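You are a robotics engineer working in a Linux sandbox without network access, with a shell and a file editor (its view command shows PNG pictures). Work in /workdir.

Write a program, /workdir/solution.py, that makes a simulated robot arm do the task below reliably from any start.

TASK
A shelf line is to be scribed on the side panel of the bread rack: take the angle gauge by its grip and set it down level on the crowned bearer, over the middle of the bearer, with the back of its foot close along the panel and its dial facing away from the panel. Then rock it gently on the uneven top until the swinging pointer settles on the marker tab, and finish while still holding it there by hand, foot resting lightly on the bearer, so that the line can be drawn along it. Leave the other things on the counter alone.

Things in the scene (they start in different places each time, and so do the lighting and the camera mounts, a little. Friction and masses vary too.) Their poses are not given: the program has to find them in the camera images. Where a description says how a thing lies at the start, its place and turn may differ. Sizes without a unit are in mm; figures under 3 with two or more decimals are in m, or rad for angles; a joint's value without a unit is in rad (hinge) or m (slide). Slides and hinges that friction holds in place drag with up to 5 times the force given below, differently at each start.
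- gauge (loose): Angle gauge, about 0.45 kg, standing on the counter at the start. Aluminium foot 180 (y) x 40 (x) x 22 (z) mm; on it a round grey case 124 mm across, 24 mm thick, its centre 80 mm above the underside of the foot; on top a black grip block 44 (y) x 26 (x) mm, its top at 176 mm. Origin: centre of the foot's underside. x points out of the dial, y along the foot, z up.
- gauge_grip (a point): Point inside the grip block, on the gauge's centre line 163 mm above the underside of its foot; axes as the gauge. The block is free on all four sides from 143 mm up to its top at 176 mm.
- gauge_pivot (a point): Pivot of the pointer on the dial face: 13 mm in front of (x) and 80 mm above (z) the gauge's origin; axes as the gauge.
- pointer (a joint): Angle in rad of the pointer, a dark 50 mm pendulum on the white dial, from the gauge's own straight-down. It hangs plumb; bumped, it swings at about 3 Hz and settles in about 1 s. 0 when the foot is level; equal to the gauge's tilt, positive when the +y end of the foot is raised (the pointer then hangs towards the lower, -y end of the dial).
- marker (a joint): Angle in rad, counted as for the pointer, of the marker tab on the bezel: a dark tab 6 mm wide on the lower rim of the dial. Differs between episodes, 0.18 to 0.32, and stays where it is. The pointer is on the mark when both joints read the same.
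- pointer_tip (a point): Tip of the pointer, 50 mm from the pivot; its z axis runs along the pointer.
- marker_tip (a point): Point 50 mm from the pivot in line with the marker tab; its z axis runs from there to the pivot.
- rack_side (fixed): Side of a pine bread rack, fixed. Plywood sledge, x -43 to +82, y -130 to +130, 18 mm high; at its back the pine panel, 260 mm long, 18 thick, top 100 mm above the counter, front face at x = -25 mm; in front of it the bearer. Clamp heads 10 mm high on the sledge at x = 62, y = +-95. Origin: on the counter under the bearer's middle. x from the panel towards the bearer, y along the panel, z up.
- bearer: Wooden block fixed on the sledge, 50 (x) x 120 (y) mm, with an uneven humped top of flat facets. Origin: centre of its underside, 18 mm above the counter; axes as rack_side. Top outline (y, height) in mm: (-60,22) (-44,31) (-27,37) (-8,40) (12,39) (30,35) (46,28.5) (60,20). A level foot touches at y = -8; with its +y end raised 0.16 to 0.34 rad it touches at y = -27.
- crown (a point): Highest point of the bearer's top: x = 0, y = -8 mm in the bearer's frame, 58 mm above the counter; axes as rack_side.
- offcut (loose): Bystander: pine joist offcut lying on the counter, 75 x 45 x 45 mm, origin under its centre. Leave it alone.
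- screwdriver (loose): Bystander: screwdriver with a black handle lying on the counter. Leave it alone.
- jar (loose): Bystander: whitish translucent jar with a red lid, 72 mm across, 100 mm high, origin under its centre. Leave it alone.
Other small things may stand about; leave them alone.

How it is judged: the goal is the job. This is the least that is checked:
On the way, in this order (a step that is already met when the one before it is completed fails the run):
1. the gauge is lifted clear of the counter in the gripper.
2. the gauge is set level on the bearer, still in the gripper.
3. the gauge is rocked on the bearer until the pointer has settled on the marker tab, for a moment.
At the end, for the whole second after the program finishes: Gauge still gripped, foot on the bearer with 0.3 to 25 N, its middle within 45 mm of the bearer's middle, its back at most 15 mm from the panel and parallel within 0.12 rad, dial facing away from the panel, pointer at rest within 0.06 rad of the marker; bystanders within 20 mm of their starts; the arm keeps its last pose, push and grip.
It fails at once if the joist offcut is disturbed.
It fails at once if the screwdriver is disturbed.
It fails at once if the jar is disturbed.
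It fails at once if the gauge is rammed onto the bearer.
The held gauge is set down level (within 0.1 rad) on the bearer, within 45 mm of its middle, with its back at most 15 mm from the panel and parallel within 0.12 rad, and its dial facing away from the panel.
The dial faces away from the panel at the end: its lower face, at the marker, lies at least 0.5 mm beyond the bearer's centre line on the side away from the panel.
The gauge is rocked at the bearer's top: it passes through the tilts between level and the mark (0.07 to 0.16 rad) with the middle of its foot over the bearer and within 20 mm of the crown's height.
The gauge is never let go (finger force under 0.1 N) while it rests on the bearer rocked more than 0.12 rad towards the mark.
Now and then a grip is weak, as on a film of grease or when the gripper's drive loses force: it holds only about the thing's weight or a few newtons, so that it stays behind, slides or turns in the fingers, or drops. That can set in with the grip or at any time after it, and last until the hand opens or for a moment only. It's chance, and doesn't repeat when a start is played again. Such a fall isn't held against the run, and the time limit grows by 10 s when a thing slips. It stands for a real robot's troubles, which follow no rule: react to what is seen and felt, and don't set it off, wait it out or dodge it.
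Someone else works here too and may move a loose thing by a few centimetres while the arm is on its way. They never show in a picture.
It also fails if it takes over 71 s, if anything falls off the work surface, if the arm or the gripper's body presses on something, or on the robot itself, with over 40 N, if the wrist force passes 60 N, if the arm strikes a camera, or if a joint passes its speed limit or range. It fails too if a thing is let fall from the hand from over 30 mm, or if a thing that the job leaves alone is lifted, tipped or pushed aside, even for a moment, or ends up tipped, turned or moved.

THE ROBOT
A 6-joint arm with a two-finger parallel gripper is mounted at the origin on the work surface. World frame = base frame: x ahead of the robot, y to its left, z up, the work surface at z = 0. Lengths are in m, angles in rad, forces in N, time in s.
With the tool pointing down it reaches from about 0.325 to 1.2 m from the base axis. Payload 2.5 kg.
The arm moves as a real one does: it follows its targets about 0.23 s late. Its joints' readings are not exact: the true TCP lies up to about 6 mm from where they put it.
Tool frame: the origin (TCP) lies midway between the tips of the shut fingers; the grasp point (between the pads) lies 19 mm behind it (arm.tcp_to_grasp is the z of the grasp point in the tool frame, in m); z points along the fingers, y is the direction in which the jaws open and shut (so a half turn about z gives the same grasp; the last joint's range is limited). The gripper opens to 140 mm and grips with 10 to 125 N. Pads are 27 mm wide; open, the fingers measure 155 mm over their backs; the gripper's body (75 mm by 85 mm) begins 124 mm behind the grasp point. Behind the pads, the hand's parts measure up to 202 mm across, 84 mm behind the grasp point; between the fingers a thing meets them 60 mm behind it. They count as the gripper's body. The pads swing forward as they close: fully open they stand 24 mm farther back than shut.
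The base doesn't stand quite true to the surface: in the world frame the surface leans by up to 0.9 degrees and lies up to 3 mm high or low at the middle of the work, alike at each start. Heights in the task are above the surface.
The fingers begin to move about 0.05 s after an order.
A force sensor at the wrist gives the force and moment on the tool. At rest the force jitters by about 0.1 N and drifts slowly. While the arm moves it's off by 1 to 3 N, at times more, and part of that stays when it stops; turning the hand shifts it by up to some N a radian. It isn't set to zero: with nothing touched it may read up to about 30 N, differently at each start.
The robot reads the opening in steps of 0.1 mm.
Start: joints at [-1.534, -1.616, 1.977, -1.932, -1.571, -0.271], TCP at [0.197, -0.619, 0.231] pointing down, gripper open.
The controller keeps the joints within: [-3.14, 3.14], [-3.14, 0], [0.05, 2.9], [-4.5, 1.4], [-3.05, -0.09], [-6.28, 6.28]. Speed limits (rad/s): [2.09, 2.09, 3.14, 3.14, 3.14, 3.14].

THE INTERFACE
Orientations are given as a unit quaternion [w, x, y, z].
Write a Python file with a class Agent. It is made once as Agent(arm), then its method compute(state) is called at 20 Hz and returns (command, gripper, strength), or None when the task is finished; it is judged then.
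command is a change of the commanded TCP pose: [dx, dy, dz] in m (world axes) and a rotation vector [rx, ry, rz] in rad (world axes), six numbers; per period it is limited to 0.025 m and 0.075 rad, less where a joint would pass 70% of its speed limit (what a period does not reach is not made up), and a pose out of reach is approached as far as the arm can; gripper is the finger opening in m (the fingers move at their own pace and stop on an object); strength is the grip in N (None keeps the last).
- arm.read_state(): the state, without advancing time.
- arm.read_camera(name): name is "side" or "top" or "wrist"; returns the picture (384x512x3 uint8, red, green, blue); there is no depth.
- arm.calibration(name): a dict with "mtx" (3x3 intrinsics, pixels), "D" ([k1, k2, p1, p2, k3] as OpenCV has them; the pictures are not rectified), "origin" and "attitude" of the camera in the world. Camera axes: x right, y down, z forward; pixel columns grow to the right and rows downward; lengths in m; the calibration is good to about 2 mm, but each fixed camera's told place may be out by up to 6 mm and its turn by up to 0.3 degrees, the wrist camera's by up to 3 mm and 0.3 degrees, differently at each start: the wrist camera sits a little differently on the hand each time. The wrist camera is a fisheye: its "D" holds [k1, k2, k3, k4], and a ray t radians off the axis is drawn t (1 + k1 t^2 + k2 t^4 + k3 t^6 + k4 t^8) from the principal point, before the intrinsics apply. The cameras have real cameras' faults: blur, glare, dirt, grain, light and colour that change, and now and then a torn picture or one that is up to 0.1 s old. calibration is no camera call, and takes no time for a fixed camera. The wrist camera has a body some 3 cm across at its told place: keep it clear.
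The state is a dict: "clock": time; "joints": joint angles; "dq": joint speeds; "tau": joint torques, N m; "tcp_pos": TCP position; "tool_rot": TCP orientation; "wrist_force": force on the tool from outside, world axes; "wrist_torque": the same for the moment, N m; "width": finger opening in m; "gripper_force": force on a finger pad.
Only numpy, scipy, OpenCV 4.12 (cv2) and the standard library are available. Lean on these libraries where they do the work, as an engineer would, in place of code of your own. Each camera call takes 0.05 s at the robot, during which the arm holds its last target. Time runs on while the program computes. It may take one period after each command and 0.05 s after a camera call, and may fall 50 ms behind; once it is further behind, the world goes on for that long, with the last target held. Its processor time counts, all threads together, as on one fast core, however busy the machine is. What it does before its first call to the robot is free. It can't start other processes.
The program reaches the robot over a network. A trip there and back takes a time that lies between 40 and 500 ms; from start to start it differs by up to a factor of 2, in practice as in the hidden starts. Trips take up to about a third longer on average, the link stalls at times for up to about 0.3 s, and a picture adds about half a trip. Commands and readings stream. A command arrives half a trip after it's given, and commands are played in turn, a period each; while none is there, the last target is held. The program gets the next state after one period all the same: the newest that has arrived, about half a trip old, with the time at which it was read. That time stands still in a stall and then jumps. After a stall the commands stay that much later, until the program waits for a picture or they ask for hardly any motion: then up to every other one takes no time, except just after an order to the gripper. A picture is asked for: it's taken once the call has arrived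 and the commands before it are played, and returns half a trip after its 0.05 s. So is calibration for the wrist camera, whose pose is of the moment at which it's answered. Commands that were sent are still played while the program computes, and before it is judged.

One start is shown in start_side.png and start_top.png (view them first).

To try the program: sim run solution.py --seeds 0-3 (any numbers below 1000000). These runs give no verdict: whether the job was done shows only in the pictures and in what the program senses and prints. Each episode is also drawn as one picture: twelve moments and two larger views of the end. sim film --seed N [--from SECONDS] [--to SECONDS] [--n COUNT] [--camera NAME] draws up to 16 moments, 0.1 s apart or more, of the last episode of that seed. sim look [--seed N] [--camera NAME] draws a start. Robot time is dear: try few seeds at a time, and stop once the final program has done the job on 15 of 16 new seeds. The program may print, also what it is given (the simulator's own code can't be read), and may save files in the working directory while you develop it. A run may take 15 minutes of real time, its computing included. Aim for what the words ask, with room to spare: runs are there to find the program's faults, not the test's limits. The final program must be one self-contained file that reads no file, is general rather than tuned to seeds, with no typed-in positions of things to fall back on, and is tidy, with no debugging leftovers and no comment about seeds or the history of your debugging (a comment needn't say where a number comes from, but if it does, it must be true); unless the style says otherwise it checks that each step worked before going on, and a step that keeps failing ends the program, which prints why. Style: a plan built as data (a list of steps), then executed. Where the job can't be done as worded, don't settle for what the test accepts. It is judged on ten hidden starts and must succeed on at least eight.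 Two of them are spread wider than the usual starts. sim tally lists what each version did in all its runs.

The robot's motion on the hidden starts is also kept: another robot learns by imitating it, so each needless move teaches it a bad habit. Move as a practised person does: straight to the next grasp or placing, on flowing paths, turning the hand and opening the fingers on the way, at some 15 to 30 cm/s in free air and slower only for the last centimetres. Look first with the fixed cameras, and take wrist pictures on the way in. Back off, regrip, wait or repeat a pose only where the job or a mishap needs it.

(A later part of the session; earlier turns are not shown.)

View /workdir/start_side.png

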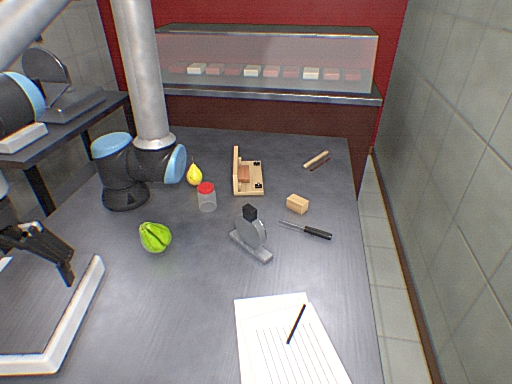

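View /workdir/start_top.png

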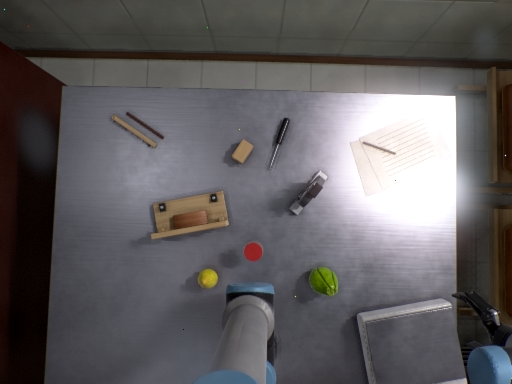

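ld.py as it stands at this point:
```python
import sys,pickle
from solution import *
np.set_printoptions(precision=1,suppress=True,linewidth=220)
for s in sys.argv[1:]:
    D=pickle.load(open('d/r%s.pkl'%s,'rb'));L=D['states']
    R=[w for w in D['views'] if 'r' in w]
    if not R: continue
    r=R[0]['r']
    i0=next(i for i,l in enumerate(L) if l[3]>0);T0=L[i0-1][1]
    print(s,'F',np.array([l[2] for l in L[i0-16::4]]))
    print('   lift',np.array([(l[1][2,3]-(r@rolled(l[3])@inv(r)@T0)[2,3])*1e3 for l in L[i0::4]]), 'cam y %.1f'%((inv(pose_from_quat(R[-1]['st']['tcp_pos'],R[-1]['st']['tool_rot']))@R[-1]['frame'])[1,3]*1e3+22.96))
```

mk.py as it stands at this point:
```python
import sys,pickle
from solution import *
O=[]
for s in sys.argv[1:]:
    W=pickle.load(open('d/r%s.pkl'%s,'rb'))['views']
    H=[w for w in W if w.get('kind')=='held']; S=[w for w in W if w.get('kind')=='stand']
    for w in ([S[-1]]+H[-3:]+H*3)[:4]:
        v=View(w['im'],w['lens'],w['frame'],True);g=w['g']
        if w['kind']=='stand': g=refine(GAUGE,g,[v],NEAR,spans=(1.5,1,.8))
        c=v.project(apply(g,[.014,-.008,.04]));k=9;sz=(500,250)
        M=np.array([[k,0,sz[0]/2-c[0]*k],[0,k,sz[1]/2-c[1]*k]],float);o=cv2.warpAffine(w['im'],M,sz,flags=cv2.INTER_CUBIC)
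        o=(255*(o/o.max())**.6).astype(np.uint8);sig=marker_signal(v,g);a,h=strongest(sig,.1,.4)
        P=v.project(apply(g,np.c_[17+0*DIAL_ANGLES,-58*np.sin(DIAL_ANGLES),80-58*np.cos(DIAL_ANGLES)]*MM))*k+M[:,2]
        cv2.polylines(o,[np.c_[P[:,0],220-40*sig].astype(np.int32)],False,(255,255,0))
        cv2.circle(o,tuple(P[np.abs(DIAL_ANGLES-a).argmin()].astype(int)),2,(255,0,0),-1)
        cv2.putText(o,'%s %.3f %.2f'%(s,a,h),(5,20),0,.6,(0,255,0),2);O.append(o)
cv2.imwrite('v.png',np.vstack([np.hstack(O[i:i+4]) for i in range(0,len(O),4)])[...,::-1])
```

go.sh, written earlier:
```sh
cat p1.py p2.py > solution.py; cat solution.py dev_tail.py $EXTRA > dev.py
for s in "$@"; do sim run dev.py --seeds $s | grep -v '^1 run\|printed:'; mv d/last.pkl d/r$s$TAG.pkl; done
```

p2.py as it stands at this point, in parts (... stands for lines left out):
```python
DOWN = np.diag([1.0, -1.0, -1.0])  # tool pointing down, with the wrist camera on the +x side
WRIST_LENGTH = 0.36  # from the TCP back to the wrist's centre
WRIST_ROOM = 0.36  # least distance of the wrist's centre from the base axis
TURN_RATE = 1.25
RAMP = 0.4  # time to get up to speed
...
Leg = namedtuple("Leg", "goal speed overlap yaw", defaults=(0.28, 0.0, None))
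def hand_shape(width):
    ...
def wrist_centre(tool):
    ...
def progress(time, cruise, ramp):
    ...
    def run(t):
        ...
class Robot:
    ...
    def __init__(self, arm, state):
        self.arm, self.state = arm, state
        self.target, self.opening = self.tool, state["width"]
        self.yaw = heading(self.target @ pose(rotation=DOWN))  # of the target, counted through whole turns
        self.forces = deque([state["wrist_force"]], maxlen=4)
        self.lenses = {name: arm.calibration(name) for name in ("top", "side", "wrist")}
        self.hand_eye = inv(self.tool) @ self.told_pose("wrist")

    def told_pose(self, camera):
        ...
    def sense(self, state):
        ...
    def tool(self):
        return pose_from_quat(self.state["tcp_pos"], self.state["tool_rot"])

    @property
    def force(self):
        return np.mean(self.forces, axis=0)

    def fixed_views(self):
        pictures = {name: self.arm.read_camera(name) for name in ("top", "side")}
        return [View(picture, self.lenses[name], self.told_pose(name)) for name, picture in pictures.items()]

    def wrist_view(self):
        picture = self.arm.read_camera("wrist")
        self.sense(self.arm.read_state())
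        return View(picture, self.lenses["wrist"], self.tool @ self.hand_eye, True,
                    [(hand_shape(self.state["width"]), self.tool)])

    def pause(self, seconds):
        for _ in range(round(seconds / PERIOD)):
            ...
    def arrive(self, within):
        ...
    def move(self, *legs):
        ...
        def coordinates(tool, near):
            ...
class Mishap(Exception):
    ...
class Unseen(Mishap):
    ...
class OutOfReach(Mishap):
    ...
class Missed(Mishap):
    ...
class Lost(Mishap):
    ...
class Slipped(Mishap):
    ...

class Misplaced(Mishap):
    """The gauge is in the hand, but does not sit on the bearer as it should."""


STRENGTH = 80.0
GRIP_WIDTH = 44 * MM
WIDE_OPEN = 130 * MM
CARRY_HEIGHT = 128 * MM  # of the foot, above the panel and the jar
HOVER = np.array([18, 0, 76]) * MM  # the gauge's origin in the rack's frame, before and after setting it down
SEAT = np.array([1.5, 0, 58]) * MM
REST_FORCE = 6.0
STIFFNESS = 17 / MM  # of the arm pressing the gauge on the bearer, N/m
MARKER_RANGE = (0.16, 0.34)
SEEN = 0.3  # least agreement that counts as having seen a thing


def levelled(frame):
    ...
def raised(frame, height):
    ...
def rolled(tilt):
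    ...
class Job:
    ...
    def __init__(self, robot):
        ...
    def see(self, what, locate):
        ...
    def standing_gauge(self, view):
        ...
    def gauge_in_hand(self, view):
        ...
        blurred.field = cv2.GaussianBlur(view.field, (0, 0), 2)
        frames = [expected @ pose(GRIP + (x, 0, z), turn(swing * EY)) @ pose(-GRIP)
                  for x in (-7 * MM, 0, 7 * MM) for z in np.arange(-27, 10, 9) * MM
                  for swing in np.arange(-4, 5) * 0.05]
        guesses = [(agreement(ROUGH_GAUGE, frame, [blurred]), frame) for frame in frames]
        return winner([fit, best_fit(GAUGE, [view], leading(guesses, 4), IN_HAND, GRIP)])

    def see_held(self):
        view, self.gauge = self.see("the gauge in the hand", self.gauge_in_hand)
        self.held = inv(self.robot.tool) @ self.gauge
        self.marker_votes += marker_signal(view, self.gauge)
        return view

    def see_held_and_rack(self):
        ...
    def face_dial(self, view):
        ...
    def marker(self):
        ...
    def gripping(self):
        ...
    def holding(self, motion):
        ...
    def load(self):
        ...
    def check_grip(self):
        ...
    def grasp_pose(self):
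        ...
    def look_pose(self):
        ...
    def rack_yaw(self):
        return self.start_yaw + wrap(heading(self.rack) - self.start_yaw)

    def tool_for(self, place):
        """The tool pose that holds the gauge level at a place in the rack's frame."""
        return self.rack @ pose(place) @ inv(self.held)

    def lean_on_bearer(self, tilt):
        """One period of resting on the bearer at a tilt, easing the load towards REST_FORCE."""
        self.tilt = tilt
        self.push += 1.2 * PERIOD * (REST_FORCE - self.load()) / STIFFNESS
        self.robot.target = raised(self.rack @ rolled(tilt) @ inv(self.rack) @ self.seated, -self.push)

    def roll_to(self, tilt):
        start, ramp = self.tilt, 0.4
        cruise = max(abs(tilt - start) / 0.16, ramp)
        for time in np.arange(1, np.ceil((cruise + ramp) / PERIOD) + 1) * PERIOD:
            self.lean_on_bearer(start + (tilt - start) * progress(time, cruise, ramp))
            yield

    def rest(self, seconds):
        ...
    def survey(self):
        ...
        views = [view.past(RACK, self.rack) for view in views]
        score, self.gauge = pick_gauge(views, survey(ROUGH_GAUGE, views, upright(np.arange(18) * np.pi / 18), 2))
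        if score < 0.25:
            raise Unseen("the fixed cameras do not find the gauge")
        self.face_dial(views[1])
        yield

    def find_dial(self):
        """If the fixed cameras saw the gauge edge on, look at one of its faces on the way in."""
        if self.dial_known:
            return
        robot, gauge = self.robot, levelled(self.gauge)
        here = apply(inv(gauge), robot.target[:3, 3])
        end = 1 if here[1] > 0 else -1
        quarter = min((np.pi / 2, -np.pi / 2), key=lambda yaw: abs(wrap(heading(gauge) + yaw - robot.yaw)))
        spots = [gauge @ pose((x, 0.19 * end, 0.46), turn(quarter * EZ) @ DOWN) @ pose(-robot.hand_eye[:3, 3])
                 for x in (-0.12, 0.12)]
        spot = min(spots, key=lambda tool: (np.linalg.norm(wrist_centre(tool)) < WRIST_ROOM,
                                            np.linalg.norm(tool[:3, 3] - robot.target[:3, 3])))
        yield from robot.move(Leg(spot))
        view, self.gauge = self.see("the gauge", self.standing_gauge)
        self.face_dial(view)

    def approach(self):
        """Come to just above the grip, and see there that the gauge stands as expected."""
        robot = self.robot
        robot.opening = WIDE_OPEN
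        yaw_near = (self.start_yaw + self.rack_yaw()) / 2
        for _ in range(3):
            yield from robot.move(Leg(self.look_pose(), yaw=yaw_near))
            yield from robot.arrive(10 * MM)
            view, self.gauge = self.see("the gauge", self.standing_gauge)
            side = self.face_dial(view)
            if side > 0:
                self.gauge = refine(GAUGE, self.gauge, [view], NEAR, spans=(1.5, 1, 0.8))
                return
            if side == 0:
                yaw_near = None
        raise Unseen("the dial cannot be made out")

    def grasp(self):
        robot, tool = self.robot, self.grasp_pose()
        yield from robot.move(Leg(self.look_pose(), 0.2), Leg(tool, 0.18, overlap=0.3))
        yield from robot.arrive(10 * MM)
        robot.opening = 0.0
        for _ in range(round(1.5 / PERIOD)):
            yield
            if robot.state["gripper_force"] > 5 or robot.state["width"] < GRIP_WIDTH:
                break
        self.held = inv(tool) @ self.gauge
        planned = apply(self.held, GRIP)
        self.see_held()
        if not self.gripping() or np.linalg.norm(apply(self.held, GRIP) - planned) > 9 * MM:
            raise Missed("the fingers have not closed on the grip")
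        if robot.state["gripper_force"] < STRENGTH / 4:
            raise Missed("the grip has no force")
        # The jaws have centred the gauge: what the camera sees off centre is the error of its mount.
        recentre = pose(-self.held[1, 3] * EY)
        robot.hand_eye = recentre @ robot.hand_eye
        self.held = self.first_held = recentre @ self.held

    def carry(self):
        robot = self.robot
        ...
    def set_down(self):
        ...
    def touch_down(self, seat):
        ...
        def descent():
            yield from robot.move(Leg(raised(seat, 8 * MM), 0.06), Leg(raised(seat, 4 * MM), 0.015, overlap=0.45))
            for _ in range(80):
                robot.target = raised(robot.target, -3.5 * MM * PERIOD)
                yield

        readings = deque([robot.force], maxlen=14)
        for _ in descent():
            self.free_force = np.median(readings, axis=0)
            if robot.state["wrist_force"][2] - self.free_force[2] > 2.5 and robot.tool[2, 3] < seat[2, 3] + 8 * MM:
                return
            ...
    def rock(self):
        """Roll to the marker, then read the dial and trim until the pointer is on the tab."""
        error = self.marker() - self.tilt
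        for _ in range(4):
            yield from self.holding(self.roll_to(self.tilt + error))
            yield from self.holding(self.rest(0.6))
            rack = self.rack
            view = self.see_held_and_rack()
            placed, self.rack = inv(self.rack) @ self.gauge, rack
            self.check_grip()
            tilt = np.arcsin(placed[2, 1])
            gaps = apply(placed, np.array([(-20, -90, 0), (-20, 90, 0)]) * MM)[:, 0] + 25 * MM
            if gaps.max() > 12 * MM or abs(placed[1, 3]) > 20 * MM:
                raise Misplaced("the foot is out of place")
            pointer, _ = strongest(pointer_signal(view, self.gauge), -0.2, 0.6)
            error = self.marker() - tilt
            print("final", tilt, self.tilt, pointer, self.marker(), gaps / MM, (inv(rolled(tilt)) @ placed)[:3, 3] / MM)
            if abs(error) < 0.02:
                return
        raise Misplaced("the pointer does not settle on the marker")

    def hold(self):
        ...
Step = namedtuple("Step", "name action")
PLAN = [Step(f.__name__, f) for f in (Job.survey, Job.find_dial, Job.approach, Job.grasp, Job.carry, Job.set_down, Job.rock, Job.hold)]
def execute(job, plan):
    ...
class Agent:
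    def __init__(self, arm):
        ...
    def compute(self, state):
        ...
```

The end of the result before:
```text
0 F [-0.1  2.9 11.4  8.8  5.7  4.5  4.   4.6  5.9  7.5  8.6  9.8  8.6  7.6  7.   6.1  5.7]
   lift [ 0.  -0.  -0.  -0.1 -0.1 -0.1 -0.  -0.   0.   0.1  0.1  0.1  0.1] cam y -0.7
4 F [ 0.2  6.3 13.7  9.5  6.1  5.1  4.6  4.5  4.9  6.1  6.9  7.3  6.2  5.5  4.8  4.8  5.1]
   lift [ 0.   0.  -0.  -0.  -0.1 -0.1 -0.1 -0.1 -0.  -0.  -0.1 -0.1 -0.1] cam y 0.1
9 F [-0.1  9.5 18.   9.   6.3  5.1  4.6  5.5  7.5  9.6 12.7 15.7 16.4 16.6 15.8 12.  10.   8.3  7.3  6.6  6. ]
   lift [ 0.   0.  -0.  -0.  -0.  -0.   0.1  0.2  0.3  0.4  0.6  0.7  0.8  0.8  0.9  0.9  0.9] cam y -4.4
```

```bash
cd /workdir; python3 - <<'E'
s=open('p2.py').read()
def between(a,b,new):
    global s
    i=s.index(a);j=s.index(b,i);s=s[:i]+new+s[j:]
def rep(a,b):
    global s
    assert a in s,a
    s=s.replace(a,b)
rep("WIDE_OPEN = 130","WIDE_OPEN = 140");rep("CARRY_HEIGHT = 128","CARRY_HEIGHT = 135")
between("HOVER =","REST_FORCE","""HOVER = np.array([10, 0, 104]) * MM  # the gauge's origin in the rack's frame, for the look before setting it down
SEAT = np.array([1.5, 1, 55]) * MM  # the same on the bearer; the pictures put it about 3 mm low there
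""")
between("    def fixed_views","    def wrist_view",'''    def fixed_views(self):
        began = self.arm.read_state()["clock"]
        pictures = {name: self.arm.read_camera(name) for name in ("top", "side")}
        self.trip = np.clip((self.arm.read_state()["clock"] - began - 0.1) / 3, 0.1, 0.5)
        return [View(picture, self.lenses[name], self.told_pose(name)) for name, picture in pictures.items()]

''')
rep('''        self.lenses = {''','''        self.trip = 0.2  # network delay there and back, timed with the fixed cameras' pictures
        self.lenses = {''')
between("    def lean_on_bearer","    def roll_to",'''    def lean_on_bearer(self, tilt):
        """One period of resting on the bearer at a tilt, easing the load towards REST_FORCE."""
        short = (REST_FORCE - self.load()) / STIFFNESS
        self.tilt = tilt
        self.push += short * PERIOD * 0.7 / (self.robot.trip + 0.3)
        self.robot.target = raised(self.rack @ rolled(tilt) @ inv(self.rack) @ self.seated,
                                   -self.push - 0.3 * short)

''')
rep("/ 0.16, ramp","/ 0.14, ramp")
between("    def find_dial","    def carry",'''    def find_dial(self):
        """If the fixed cameras saw the gauge edge on, look at one of its faces on the way in."""
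        if self.dial_known:
            return
        robot = self.robot
        spots = [levelled(self.gauge) @ pose(rotation=turn(bearing * EZ))
                 @ pose((0.09, 0, 0.21), turn(0.2 * EY) @ DOWN) for bearing in (-2.15, -1, 1, 2.15)]
        spot = min(spots, key=lambda tool: abs(wrap(heading(tool) - heading(robot.target)))
                   + 20 * max(0, WRIST_ROOM - np.linalg.norm(wrist_centre(tool))))
        yield from robot.move(Leg(spot))
        view, self.gauge = self.see("the gauge", self.standing_gauge)
        self.face_dial(view)

    def approach(self):
        """Come to just above the grip, and see there that the gauge stands as expected."""
        robot = self.robot
        for _ in range(2):
            yield from robot.move(Leg(self.look_pose(), yaw=(self.start_yaw + self.rack_yaw()) / 2))
            yield from robot.arrive(12 * MM)
            if self.see_standing():
                return
        raise Unseen("the dial is on neither side")

    def reach(self):
        """Bring the open fingers round the grip; follow it if it has been moved meanwhile."""
        robot = self.robot
        for _ in range(4):
            tool = self.grasp_pose()
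            legs = [Leg(tool, 0.18)]
            if robot.target[2, 3] > tool[2, 3] + 0.03:
                legs = [Leg(self.look_pose(), 0.2), Leg(tool, 0.18, overlap=0.35)]
            yield from robot.move(*legs)
            yield from robot.arrive(8 * MM)
            if not self.see_standing():
                raise Missed("the dial faces the other way")
            error = inv(robot.target) @ self.grasp_pose()
            if np.abs(error[:3, 3]).max() < 5 * MM and np.linalg.norm(rotvec(error[:3, :3])[::2]) < 0.06:
                return
        raise Missed("the fingers do not get round the grip")

    def grip(self):
        robot = self.robot
        self.held = self.first_held = inv(robot.target) @ self.gauge
        robot.opening = 0.0
        for _ in range(round(1.6 / PERIOD)):
            yield
            if self.gripping() and robot.state["gripper_force"] > STRENGTH / 2:
                return
        raise Missed("the fingers do not hold the grip firmly")

''')
rep('''    def see_held(self):''','''    def see_standing(self):
        """Find the gauge before the open hand. False if its back turns out to face the camera."""
        view, self.gauge = self.see("the gauge", self.standing_gauge)
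        if self.face_dial(view) < 0:
            return False
        self.gauge = refine(GAUGE, self.gauge, [view], NEAR, spans=(1.5, 1, 0.8))
        self.marker_votes += marker_signal(view, self.gauge)
        return True

    def see_held(self):''')
rep('''            if robot.state["wrist_force"][2] - self.free_force[2] > 2.5 and robot.tool[2, 3] < seat[2, 3] + 8 * MM:
''','''            creeping = robot.tool[2, 3] < seat[2, 3] + 7 * MM
            if robot.state["wrist_force"][2] - self.free_force[2] > (2 if creeping else 4):
''')
rep("Leg(raised(seat, 8 * MM), 0.06), Leg(raised(seat, 4 * MM), 0.015, overlap=0.45)","Leg(raised(seat, 9 * MM), 0.1), Leg(raised(seat, 3.5 * MM), 0.012, overlap=0.5)")
rep("            error = self.marker() - tilt\n","            error = self.marker() - ((tilt + pointer) / 2 if abs(pointer - tilt) < 0.04 else tilt)\n")
open('p2.py','w').write(s)
E
bash go.sh 0 18 20 21 22 23 24 25 | grep -v 'drawn'; python3 ld.py 0 18 20 21 22 23 24 25; python3 mk.py 18 20 21 22 23 24 25
```

View /workdir/v.png

```text
seed 0: stopped at 0.00 s: the program stopped with an error, or used up its computing time (0.0 s)
  peaks (forces smoothed over 0.04 s; joint_speed as a share of its limit): {'wrist_N': 0.0, 'joint_speed': 0.0}
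    Traceback (most recent call last):
      File "/workdir/dev.py", line 892, in <module>
        PLAN = [Step(f.__name__, f) for f in (Job.survey, Job.find_dial, Job.approach, Job.grasp, Job.carry, Job.set_down, Job.rock, Job.hold)]
                                                                                       ^^^^^^^^^
    AttributeError: type object 'Job' has no attribute 'grasp'. Did you mean: 'grip'?
seed 18: stopped at 0.00 s: the program stopped with an error, or used up its computing time (0.0 s)
  peaks (forces smoothed over 0.04 s; joint_speed as a share of its limit): {'wrist_N': 0.0, 'joint_speed': 0.0}
    Traceback (most recent call last):
      File "/workdir/dev.py", line 892, in <module>
        PLAN = [Step(f.__name__, f) for f in (Job.survey, Job.find_dial, Job.approach, Job.grasp, Job.carry, Job.set_down, Job.rock, Job.hold)]
                                                                                       ^^^^^^^^^
    AttributeError: type object 'Job' has no attribute 'grasp'. Did you mean: 'grip'?
seed 20: stopped at 0.00 s: the program stopped with an error, or used up its computing time (0.0 s)
  peaks (forces smoothed over 0.04 s; joint_speed as a share of its limit): {'wrist_N': 0.0, 'joint_speed': 0.0}
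    Traceback (most recent call last):
      File "/workdir/dev.py", line 892, in <module>
        PLAN = [Step(f.__name__, f) for f in (Job.survey, Job.find_dial, Job.approach, Job.grasp, Job.carry, Job.set_down, Job.rock, Job.hold)]
                                                                                       ^^^^^^^^^
    AttributeError: type object 'Job' has no attribute 'grasp'. Did you mean: 'grip'?
seed 21: stopped at 0.00 s: the program stopped with an error, or used up its computing time (0.0 s)
  peaks (forces smoothed over 0.04 s; joint_speed as a share of its limit): {'wrist_N': 0.0, 'joint_speed': 0.0}
    Traceback (most recent call last):
      File "/workdir/dev.py", line 892, in <module>
        PLAN = [Step(f.__name__, f) for f in (Job.survey, Job.find_dial, Job.approach, Job.grasp, Job.carry, Job.set_down, Job.rock, Job.hold)]
                                                                                       ^^^^^^^^^
    AttributeError: type object 'Job' has no attribute 'grasp'. Did you mean: 'grip'?
seed 22: stopped at 0.00 s: the program stopped with an error, or used up its computing time (0.0 s)
  peaks (forces smoothed over 0.04 s; joint_speed as a share of its limit): {'wrist_N': 0.0, 'joint_speed': 0.0}
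    Traceback (most recent call last):
      File "/workdir/dev.py", line 892, in <module>
        PLAN = [Step(f.__name__, f) for f in (Job.survey, Job.find_dial, Job.approach, Job.grasp, Job.carry, Job.set_down, Job.rock, Job.hold)]
                                                                                       ^^^^^^^^^
    AttributeError: type object 'Job' has no attribute 'grasp'. Did you mean: 'grip'?
seed 23: stopped at 0.00 s: the program stopped with an error, or used up its computing time (0.0 s)
  peaks (forces smoothed over 0.04 s; joint_speed as a share of its limit): {'wrist_N': 0.0, 'joint_speed': 0.0}
    Traceback (most recent call last):
      File "/workdir/dev.py", line 892, in <module>
        PLAN = [Step(f.__name__, f) for f in (Job.survey, Job.find_dial, Job.approach, Job.grasp, Job.carry, Job.set_down, Job.rock, Job.hold)]
                                                                                       ^^^^^^^^^
    AttributeError: type object 'Job' has no attribute 'grasp'. Did you mean: 'grip'?
seed 24: stopped at 0.00 s: the program stopped with an error, or used up its computing time (0.0 s)
  peaks (forces smoothed over 0.04 s; joint_speed as a share of its limit): {'wrist_N': 0.0, 'joint_speed': 0.0}
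    Traceback (most recent call last):
      File "/workdir/dev.py", line 892, in <module>
        PLAN = [Step(f.__name__, f) for f in (Job.survey, Job.find_dial, Job.approach, Job.grasp, Job.carry, Job.set_down, Job.rock, Job.hold)]
                                                                                       ^^^^^^^^^
    AttributeError: type object 'Job' has no attribute 'grasp'. Did you mean: 'grip'?
seed 25: stopped at 0.00 s: the program stopped with an error, or used up its computing time (0.0 s)
  peaks (forces smoothed over 0.04 s; joint_speed as a share of its limit): {'wrist_N': 0.0, 'joint_speed': 0.0}
    Traceback (most recent call last):
      File "/workdir/dev.py", line 892, in <module>
        PLAN = [Step(f.__name__, f) for f in (Job.survey, Job.find_dial, Job.approach, Job.grasp, Job.carry, Job.set_down, Job.rock, Job.hold)]
                                                                                       ^^^^^^^^^
    AttributeError: type object 'Job' has no attribute 'grasp'. Did you mean: 'grip'?
mv: cannot stat 'd/last.pkl': No such file or directory
mv: cannot stat 'd/last.pkl': No such file or directory
mv: cannot stat 'd/last.pkl': No such file or directory
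mv: cannot stat 'd/last.pkl': No such file or directory
mv: cannot stat 'd/last.pkl': No such file or directory
mv: cannot stat 'd/last.pkl': No such file or directory
mv: cannot stat 'd/last.pkl': No such file or directory
mv: cannot stat 'd/last.pkl': No such file or directory
Traceback (most recent call last):
  File "/workdir/ld.py", line 2, in <module>
    from solution import *
  File "/workdir/solution.py", line 892, in <module>
    PLAN = [Step(f.__name__, f) for f in (Job.survey, Job.find_dial, Job.approach, Job.grasp, Job.carry, Job.set_down, Job.rock, Job.hold)]
                                                                                   ^^^^^^^^^
AttributeError: type object 'Job' has no attribute 'grasp'. Did you mean: 'grip'?
Traceback (most recent call last):
  File "/workdir/mk.py", line 2, in <module>
    from solution import *
  File "/workdir/solution.py", line 892, in <module>
    PLAN = [Step(f.__name__, f) for f in (Job.survey, Job.find_dial, Job.approach, Job.grasp, Job.carry, Job.set_down, Job.rock, Job.hold)]
                                                                                   ^^^^^^^^^
AttributeError: type object 'Job' has no attribute 'grasp'. Did you mean: 'grip'?
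```

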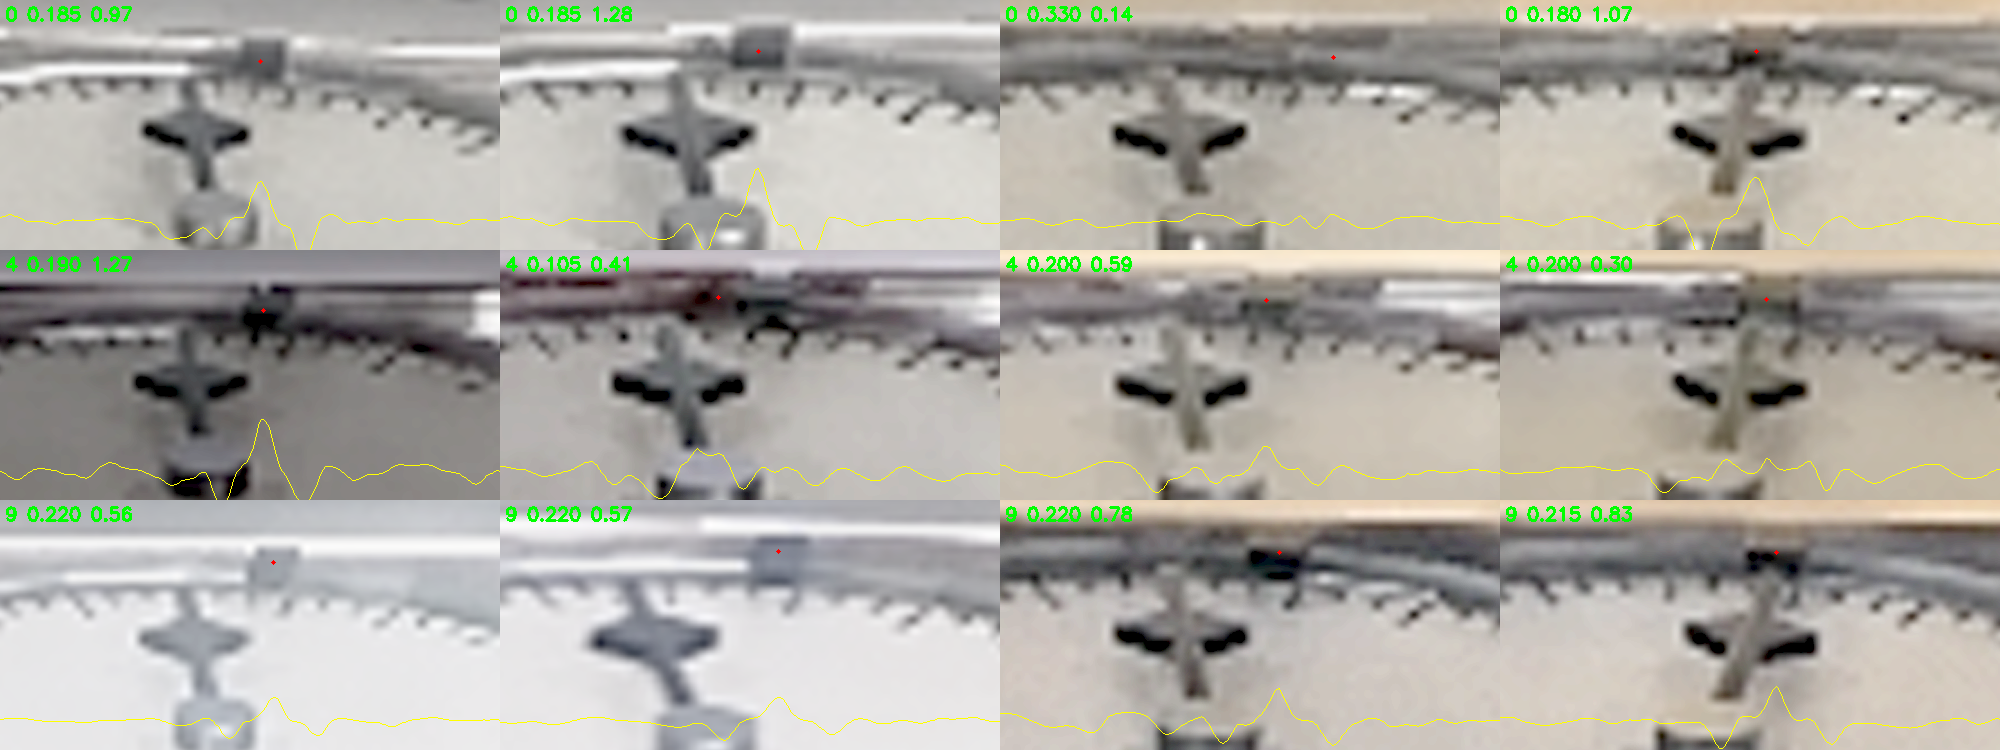

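```bash
cd /workdir; sed -i 's/Job.grasp, /Job.reach, Job.grip, /' p2.py; sed -i '1a python3 -c "import dev" || exit 1' go.sh
bash go.sh 0 18 20 21 22 23 24 25 | grep -v 'drawn'; python3 ld.py 0 18 20 21 22 23 24 25; python3 mk.py 18 20 21 22 23 24 25
```

View /workdir/v.png

```text
seed 0: ran (21.37 s, 0.53 s of it while the program computed)
  peaks (forces smoothed over 0.04 s; joint_speed as a share of its limit): {'wrist_N': 7.54, 'joint_speed': 0.59}
    survey 0.075
    find_dial 0.9583
      stand 0.59 [ 0.9 16.2 -4.4] mm [-1. -3. 39.] mrad [ 0.549  0.359 -0.008] 0.28
    approach 5.2833
      stand 0.56 [-3.1 10.5  0.7] mm [  3.   5. -13.] mrad [ 0.555  0.35  -0.007] -2.87
    reach 7.9333
      stand 0.56 [-0.4  0.1 -0.1] mm [-3. -1.  8.] mrad [ 0.555  0.35  -0.007] -2.86
    grip 9.275
    carry 9.9167
    set_down 13.425
      held 0.65 [ 0.7 -1.1  0.9] mm [ 2. -3. -5.] mrad mk 0.200 0.24 F 80
      rack 0.73 [ 607.421 -166.909    0.944] [ 0.007 -0.003 -0.286]
      touch at -0.5 mm, t 16.4
    rock 16.9167
      held 0.67 [ 0.2 -0.   0.2] mm [ 1. -3.  0.] mrad mk 0.185 0.71 F 80
      rack 0.73 [ 607.838 -167.518    1.994] [ 0.008 -0.002 -0.286]
    final 0.18543058474376223 0.18500000000000072 0.18500000000000072 0.18500000000000072 [6.199 6.095] [ 1.147  1.214 53.697]
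    hold 19.55
      end load 5.8
seed 18: ran (18.67 s, 0.18 s of it while the program computed)
  peaks (forces smoothed over 0.04 s; joint_speed as a share of its limit): {'wrist_N': 8.71, 'joint_speed': 0.31}; upsets: ['gauge was moved 35 mm at 4.6 s']
    survey 0.1
    find_dial 0.95
      stand 0.53 [ 5.8 11.1 -1.7] mm [ 2. -8. 16.] mrad [ 0.454 -0.188 -0.004] 0.29
    approach 3.6167
      stand 0.62 [26.  -3.6  1.5] mm [-1.  3. -4.] mrad [ 0.48  -0.184 -0.002] 0.29
    reach 5.4167
      stand 0.61 [ 0.3 -0.5  1.2] mm [ 1.  4. -5.] mrad [ 0.481 -0.184 -0.003] 0.28
    grip 6.8667
    carry 7.5167
    set_down 10.4583
      held 0.57 [ 0.5 -1.2  0.3] mm [ 6. -3. -1.] mrad mk 0.190 0.38 F 79
      rack 0.71 [618.564 212.156   2.068] [ 0.001  0.015 -0.251]
      touch at -1.0 mm, t 13.6
    rock 14.175
      held 0.61 [ 0.  -0.1 -0.4] mm [ 1. -4. -1.] mrad mk 0.190 0.50 F 80
      rack 0.73 [619.583 210.89    2.334] [-0.001  0.004 -0.25 ]
    final 0.19629761943835697 0.1950000000000007 0.18500000000000072 0.19500000000000073 [5.568 6.235] [ 0.901  1.567 53.094]
    hold 16.875
      end load 5.6
seed 20: ran (19.42 s, 0.53 s of it while the program computed)
  peaks (forces smoothed over 0.04 s; joint_speed as a share of its limit): {'wrist_N': 10.04, 'joint_speed': 0.27}; upsets: ['gauge was moved 26 mm at 3.7 s']
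    survey 0.15
    find_dial 1.3583
    approach 1.3583
      stand 0.59 [-15.5 -29.9   0.5] mm [ 4.  6. 28.] mrad [ 0.459 -0.071 -0.001] -2.01
    reach 4.6917
      stand 0.53 [ 0.9  0.1 -0.9] mm [-3.  1. -4.] mrad [ 0.46  -0.071 -0.006] -2.02
    grip 6.4333
    carry 7.2333
    set_down 10.3917
      held 0.68 [-0.2 -0.8  1.3] mm [-7.  5. -5.] mrad mk 0.230 1.56 F 79
      rack 0.71 [454.084 130.694  -0.902] [ 0.005 -0.006  0.012]
      touch at -1.0 mm, t 13.7
    rock 14.3167
      held 0.67 [-0.1 -0.2 -0.5] mm [-3. -2.  1.] mrad mk 0.235 1.49 F 80
      rack 0.73 [454.916 130.132  -0.582] [ 0.006 -0.006  0.013]
    final 0.24580117557537373 0.25000000000000083 0.2550000000000008 0.24500000000000077 [5.736 5.648] [ 0.692  1.354 53.482]
    hold 17.5333
      end load 6.2
seed 21: ran (19.64 s, 0.42 s of it while the program computed)
  peaks (forces smoothed over 0.04 s; joint_speed as a share of its limit): {'wrist_N': 11.05, 'joint_speed': 0.32}
    survey 0.075
    find_dial 0.9667
    approach 0.9667
      stand 0.63 [-4.2  0.3 -4.7] mm [ -3. -12.  42.] mrad [ 0.554  0.295 -0.006] 0.42
    reach 5.5667
      stand 0.60 [-0.8 -0.9  0.9] mm [-1.  6. -2.] mrad [ 0.554  0.293 -0.007] 0.42
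    grip 6.95
    carry 7.6167
    set_down 11.2
      held 0.69 [ 0.2 -1.7  2.1] mm [3. 7. 1.] mrad mk 0.235 0.41 F 79
      rack 0.75 [ 563.922 -253.343    0.22 ] [-0.001 -0.001 -0.241]
      touch at -0.5 mm, t 14.2
    rock 14.7833
      held 0.66 [ 0.4 -0.  -0.2] mm [ 1. -4. -1.] mrad mk 0.240 0.50 F 80
      rack 0.77 [ 564.12  -253.176    1.944] [ 0.002  0.011 -0.243]
    final 0.2446457456266639 0.24500000000000083 0.24000000000000077 0.24500000000000077 [6.492 5.712] [ 1.099  0.342 52.722]
    hold 17.8833
      end load 5.1
seed 22: ran (19.36 s, 0.39 s of it while the program computed)
  peaks (forces smoothed over 0.04 s; joint_speed as a share of its limit): {'wrist_N': 11.83, 'joint_speed': 0.31}
    survey 0.1
    find_dial 1.125
    approach 1.125
      stand 0.61 [ 4.7  0.7 -7.8] mm [  0.   2. -11.] mrad [ 0.516 -0.128 -0.005] 0.58
    reach 4.45
      stand 0.58 [-0.7 -0.6  1.1] mm [ 0.  2. -7.] mrad [ 0.515 -0.13  -0.006] 0.58
    grip 6.35
    carry 7.075
    set_down 10.0417
      held 0.69 [ 0.2 -1.8 -0.8] mm [ 3. -5. -1.] mrad mk 0.230 1.15 F 80
      rack 0.75 [615.074 248.9    -1.788] [-0.001 -0.     0.095]
      touch at -2.2 mm, t 13.8
    rock 14.4333
      held 0.68 [ 0.3 -0.3  0.7] mm [-0.  0. -2.] mrad mk 0.225 1.17 F 81
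      rack 0.74 [615.377 248.806  -1.277] [0.003 0.002 0.092]
    final 0.22522044057010596 0.23000000000000076 0.22000000000000075 0.23000000000000076 [6.748 6.505] [ 1.626  0.955 53.207]
    hold 17.5
      end load 5.5
seed 23: ran (19.47 s, 0.52 s of it while the program computed)
  peaks (forces smoothed over 0.04 s; joint_speed as a share of its limit): {'wrist_N': 11.36, 'joint_speed': 0.25}; upsets: ['gauge was moved 27 mm at 3.0 s']
    survey 0.1083
    find_dial 1.1167
    approach 1.1167
      stand 0.58 [19.5 27.  -3.5] mm [ 1. -0.  1.] mrad [ 0.579 -0.228 -0.001] -0.13
    reach 4.1167
      stand 0.54 [-1.4 -1.1  1.9] mm [ -2.  15. -26.] mrad [ 0.577 -0.229 -0.002] -0.15
    grip 5.7417
    carry 6.4333
    set_down 9.4917
      held 0.64 [-0.4  0.2 -0.2] mm [6. 0. 3.] mrad mk 0.315 0.84 F 80
      rack 0.66 [482.528 179.098  -0.12 ] [-0.003 -0.002  0.197]
      touch at -1.9 mm, t 13.0
    rock 13.8083
      held 0.67 [ 0.3 -0.   0.7] mm [0. 1. 0.] mrad mk 0.320 1.08 F 80
      rack 0.68 [483.67  177.756   1.585] [-0.007  0.003  0.199]
    final 0.31850483168264687 0.3150000000000009 0.32500000000000084 0.31500000000000083 [5.7   5.782] [ 0.741  1.614 52.03 ]
    hold 17.4917
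      end load 6.1
seed 24: ran (21.34 s, 0.23 s of it while the program computed)
  peaks (forces smoothed over 0.04 s; joint_speed as a share of its limit): {'wrist_N': 8.56, 'joint_speed': 0.4}; upsets: ['gauge was moved 35 mm at 3.3 s']
    survey 0.1167
    find_dial 0.975
      stand 0.67 [-20.   -1.5   1.7] mm [  0. -11.   8.] mrad [ 0.561 -0.143 -0.008] 0.28
    approach 3.9833
      stand 0.70 [9.2 8.  4. ] mm [ -1.   4. -27.] mrad [ 0.555 -0.153 -0.004] -2.89
    reach 6.675
      stand 0.67 [0.1 0.2 1.6] mm [-2.  7.  6.] mrad [ 0.555 -0.153 -0.004] -2.88
    grip 8.05
    carry 8.6917
    set_down 12.45
      held 0.64 [-0.2  1.2  0. ] mm [ 1.  5. -3.] mrad mk 0.260 0.79 F 80
      rack 0.72 [549.384 192.213  -2.823] [ 0.009 -0.005  0.006]
      touch at -0.8 mm, t 15.4
    rock 15.975
      held 0.68 [ 0.1 -0.2  0.3] mm [-1.  0.  1.] mrad mk 0.260 0.81 F 81
      rack 0.68 [550.376 192.304  -1.303] [ 0.011 -0.012  0.003]
    final 0.25664453000927484 0.26000000000000084 0.2650000000000008 0.2600000000000008 [6.365 6.042] [ 1.203  0.71  54.212]
    hold 19.55
      end load 6.5
seed 25: ran (19.97 s, 0.17 s of it while the program computed)
  peaks (forces smoothed over 0.04 s; joint_speed as a share of its limit): {'wrist_N': 11.4, 'joint_speed': 0.54}
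    survey 0.1083
    find_dial 0.9833
    approach 0.9833
      stand 0.62 [-9.  -3.7 -7.1] mm [ 1.  5. -9.] mrad [ 0.531  0.196 -0.001] -2.38
    reach 5.1333
      stand 0.59 [2.2 1.  2.4] mm [-3.  9.  2.] mrad [ 0.532  0.196 -0.004] -2.39
    grip 6.55
    carry 7.225
    set_down 10.7583
      held 0.70 [ 0.5  0.4 -2.3] mm [ -3. -15.  -1.] mrad mk 0.230 1.39 F 79
      rack 0.78 [ 470.453 -247.16    -0.173] [ 0.001 -0.007 -0.072]
      touch at -2.4 mm, t 14.4
    rock 14.9667
      held 0.68 [ 0.2 -0.3  0.7] mm [-4.  1. -0.] mrad mk 0.225 1.29 F 80
      rack 0.79 [ 470.536 -247.532    1.547] [ 0.001 -0.004 -0.075]
    final 0.22484319749745363 0.23000000000000076 0.22500000000000075 0.23000000000000076 [6.817 6.289] [ 1.553  0.576 52.461]
    hold 18.175
      end load 6.3
0 F [-0.   0.1  8.4  7.7  4.8  4.   3.8  3.9  5.6  6.8  7.8  8.5  9.2  7.9  7.   6.3  5.8  5.9]
   lift [-0.  -0.1 -0.1 -0.1 -0.2 -0.1 -0.1 -0.1  0.   0.1  0.1  0.1  0.1  0.1] cam y -0.0
18 F [ 0.1  1.6  8.5 10.6  6.1  4.7  4.5  4.5  5.3  5.5  6.1  7.3  7.3  6.1  5.3  5.1  5.2  5.5]
   lift [-0.  -0.1 -0.1 -0.1 -0.1 -0.1 -0.1 -0.1 -0.1 -0.1 -0.1 -0.1 -0.1 -0.1] cam y -0.0
20 F [ 0.2  5.7 12.9 11.   5.   2.8  2.7  3.3  5.   6.3  7.3  8.   9.3  8.6  9.5  9.4  8.4  7.6  6.8  6.3]
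   lift [-0.  -0.1 -0.2 -0.2 -0.2 -0.2 -0.2 -0.1 -0.1 -0.   0.   0.1  0.1  0.1  0.1  0.1] cam y -0.0
21 F [ 0.1  1.2 11.   9.9  6.8  5.5  4.7  4.7  5.7  6.3  6.   6.5  6.5  5.4  5.5  5.2  5.2  4.7  4.6  5.1]
   lift [-0.  -0.  -0.1 -0.1 -0.1 -0.1 -0.1 -0.1 -0.1 -0.1 -0.1 -0.1 -0.1 -0.1 -0.2 -0.2] cam y -0.0
22 F [ 0.2  6.3 14.3 10.1  5.8  3.7  3.2  3.6  4.2  5.7  5.9  6.5  7.2  6.9  6.5  6.6  6.   5.3  5.5]
   lift [-0.  -0.1 -0.1 -0.2 -0.2 -0.2 -0.2 -0.2 -0.2 -0.1 -0.1 -0.1 -0.1 -0.1 -0.1] cam y -0.0
23 F [ 3.   7.4 16.2  8.5  4.3  2.2  2.4  3.3  4.9  5.9  6.9  8.1  9.5  7.3  7.1  6.7  7.2  7.1  7.8  7.5  6.8  6.1  6.1]
   lift [-0.  -0.1 -0.2 -0.2 -0.2 -0.2 -0.2 -0.2 -0.1 -0.1 -0.1 -0.  -0.  -0.   0.   0.1  0.1  0.1  0.1] cam y -0.0
24 F [ 0.   0.   8.5 10.1  6.   4.7  4.   5.1  6.9  8.3 10.  10.7 12.  12.8 12.7 12.4 11.2  9.9  8.7  7.5  7.2  6.6]
   lift [-0.  -0.1 -0.1 -0.1 -0.1 -0.1  0.   0.1  0.2  0.3  0.5  0.6  0.7  0.8  0.8  0.8  0.8  0.8] cam y -0.0
25 F [-0.2  3.5 12.2  9.8  5.3  3.3  2.8  3.6  5.7  7.6  9.4 11.2 11.7 11.9 10.5  9.8  8.9  7.7  6.7  6.3]
   lift [-0.  -0.1 -0.1 -0.2 -0.2 -0.2 -0.1  0.   0.1  0.2  0.3  0.4  0.4  0.4  0.5  0.4] cam y -0.0
```

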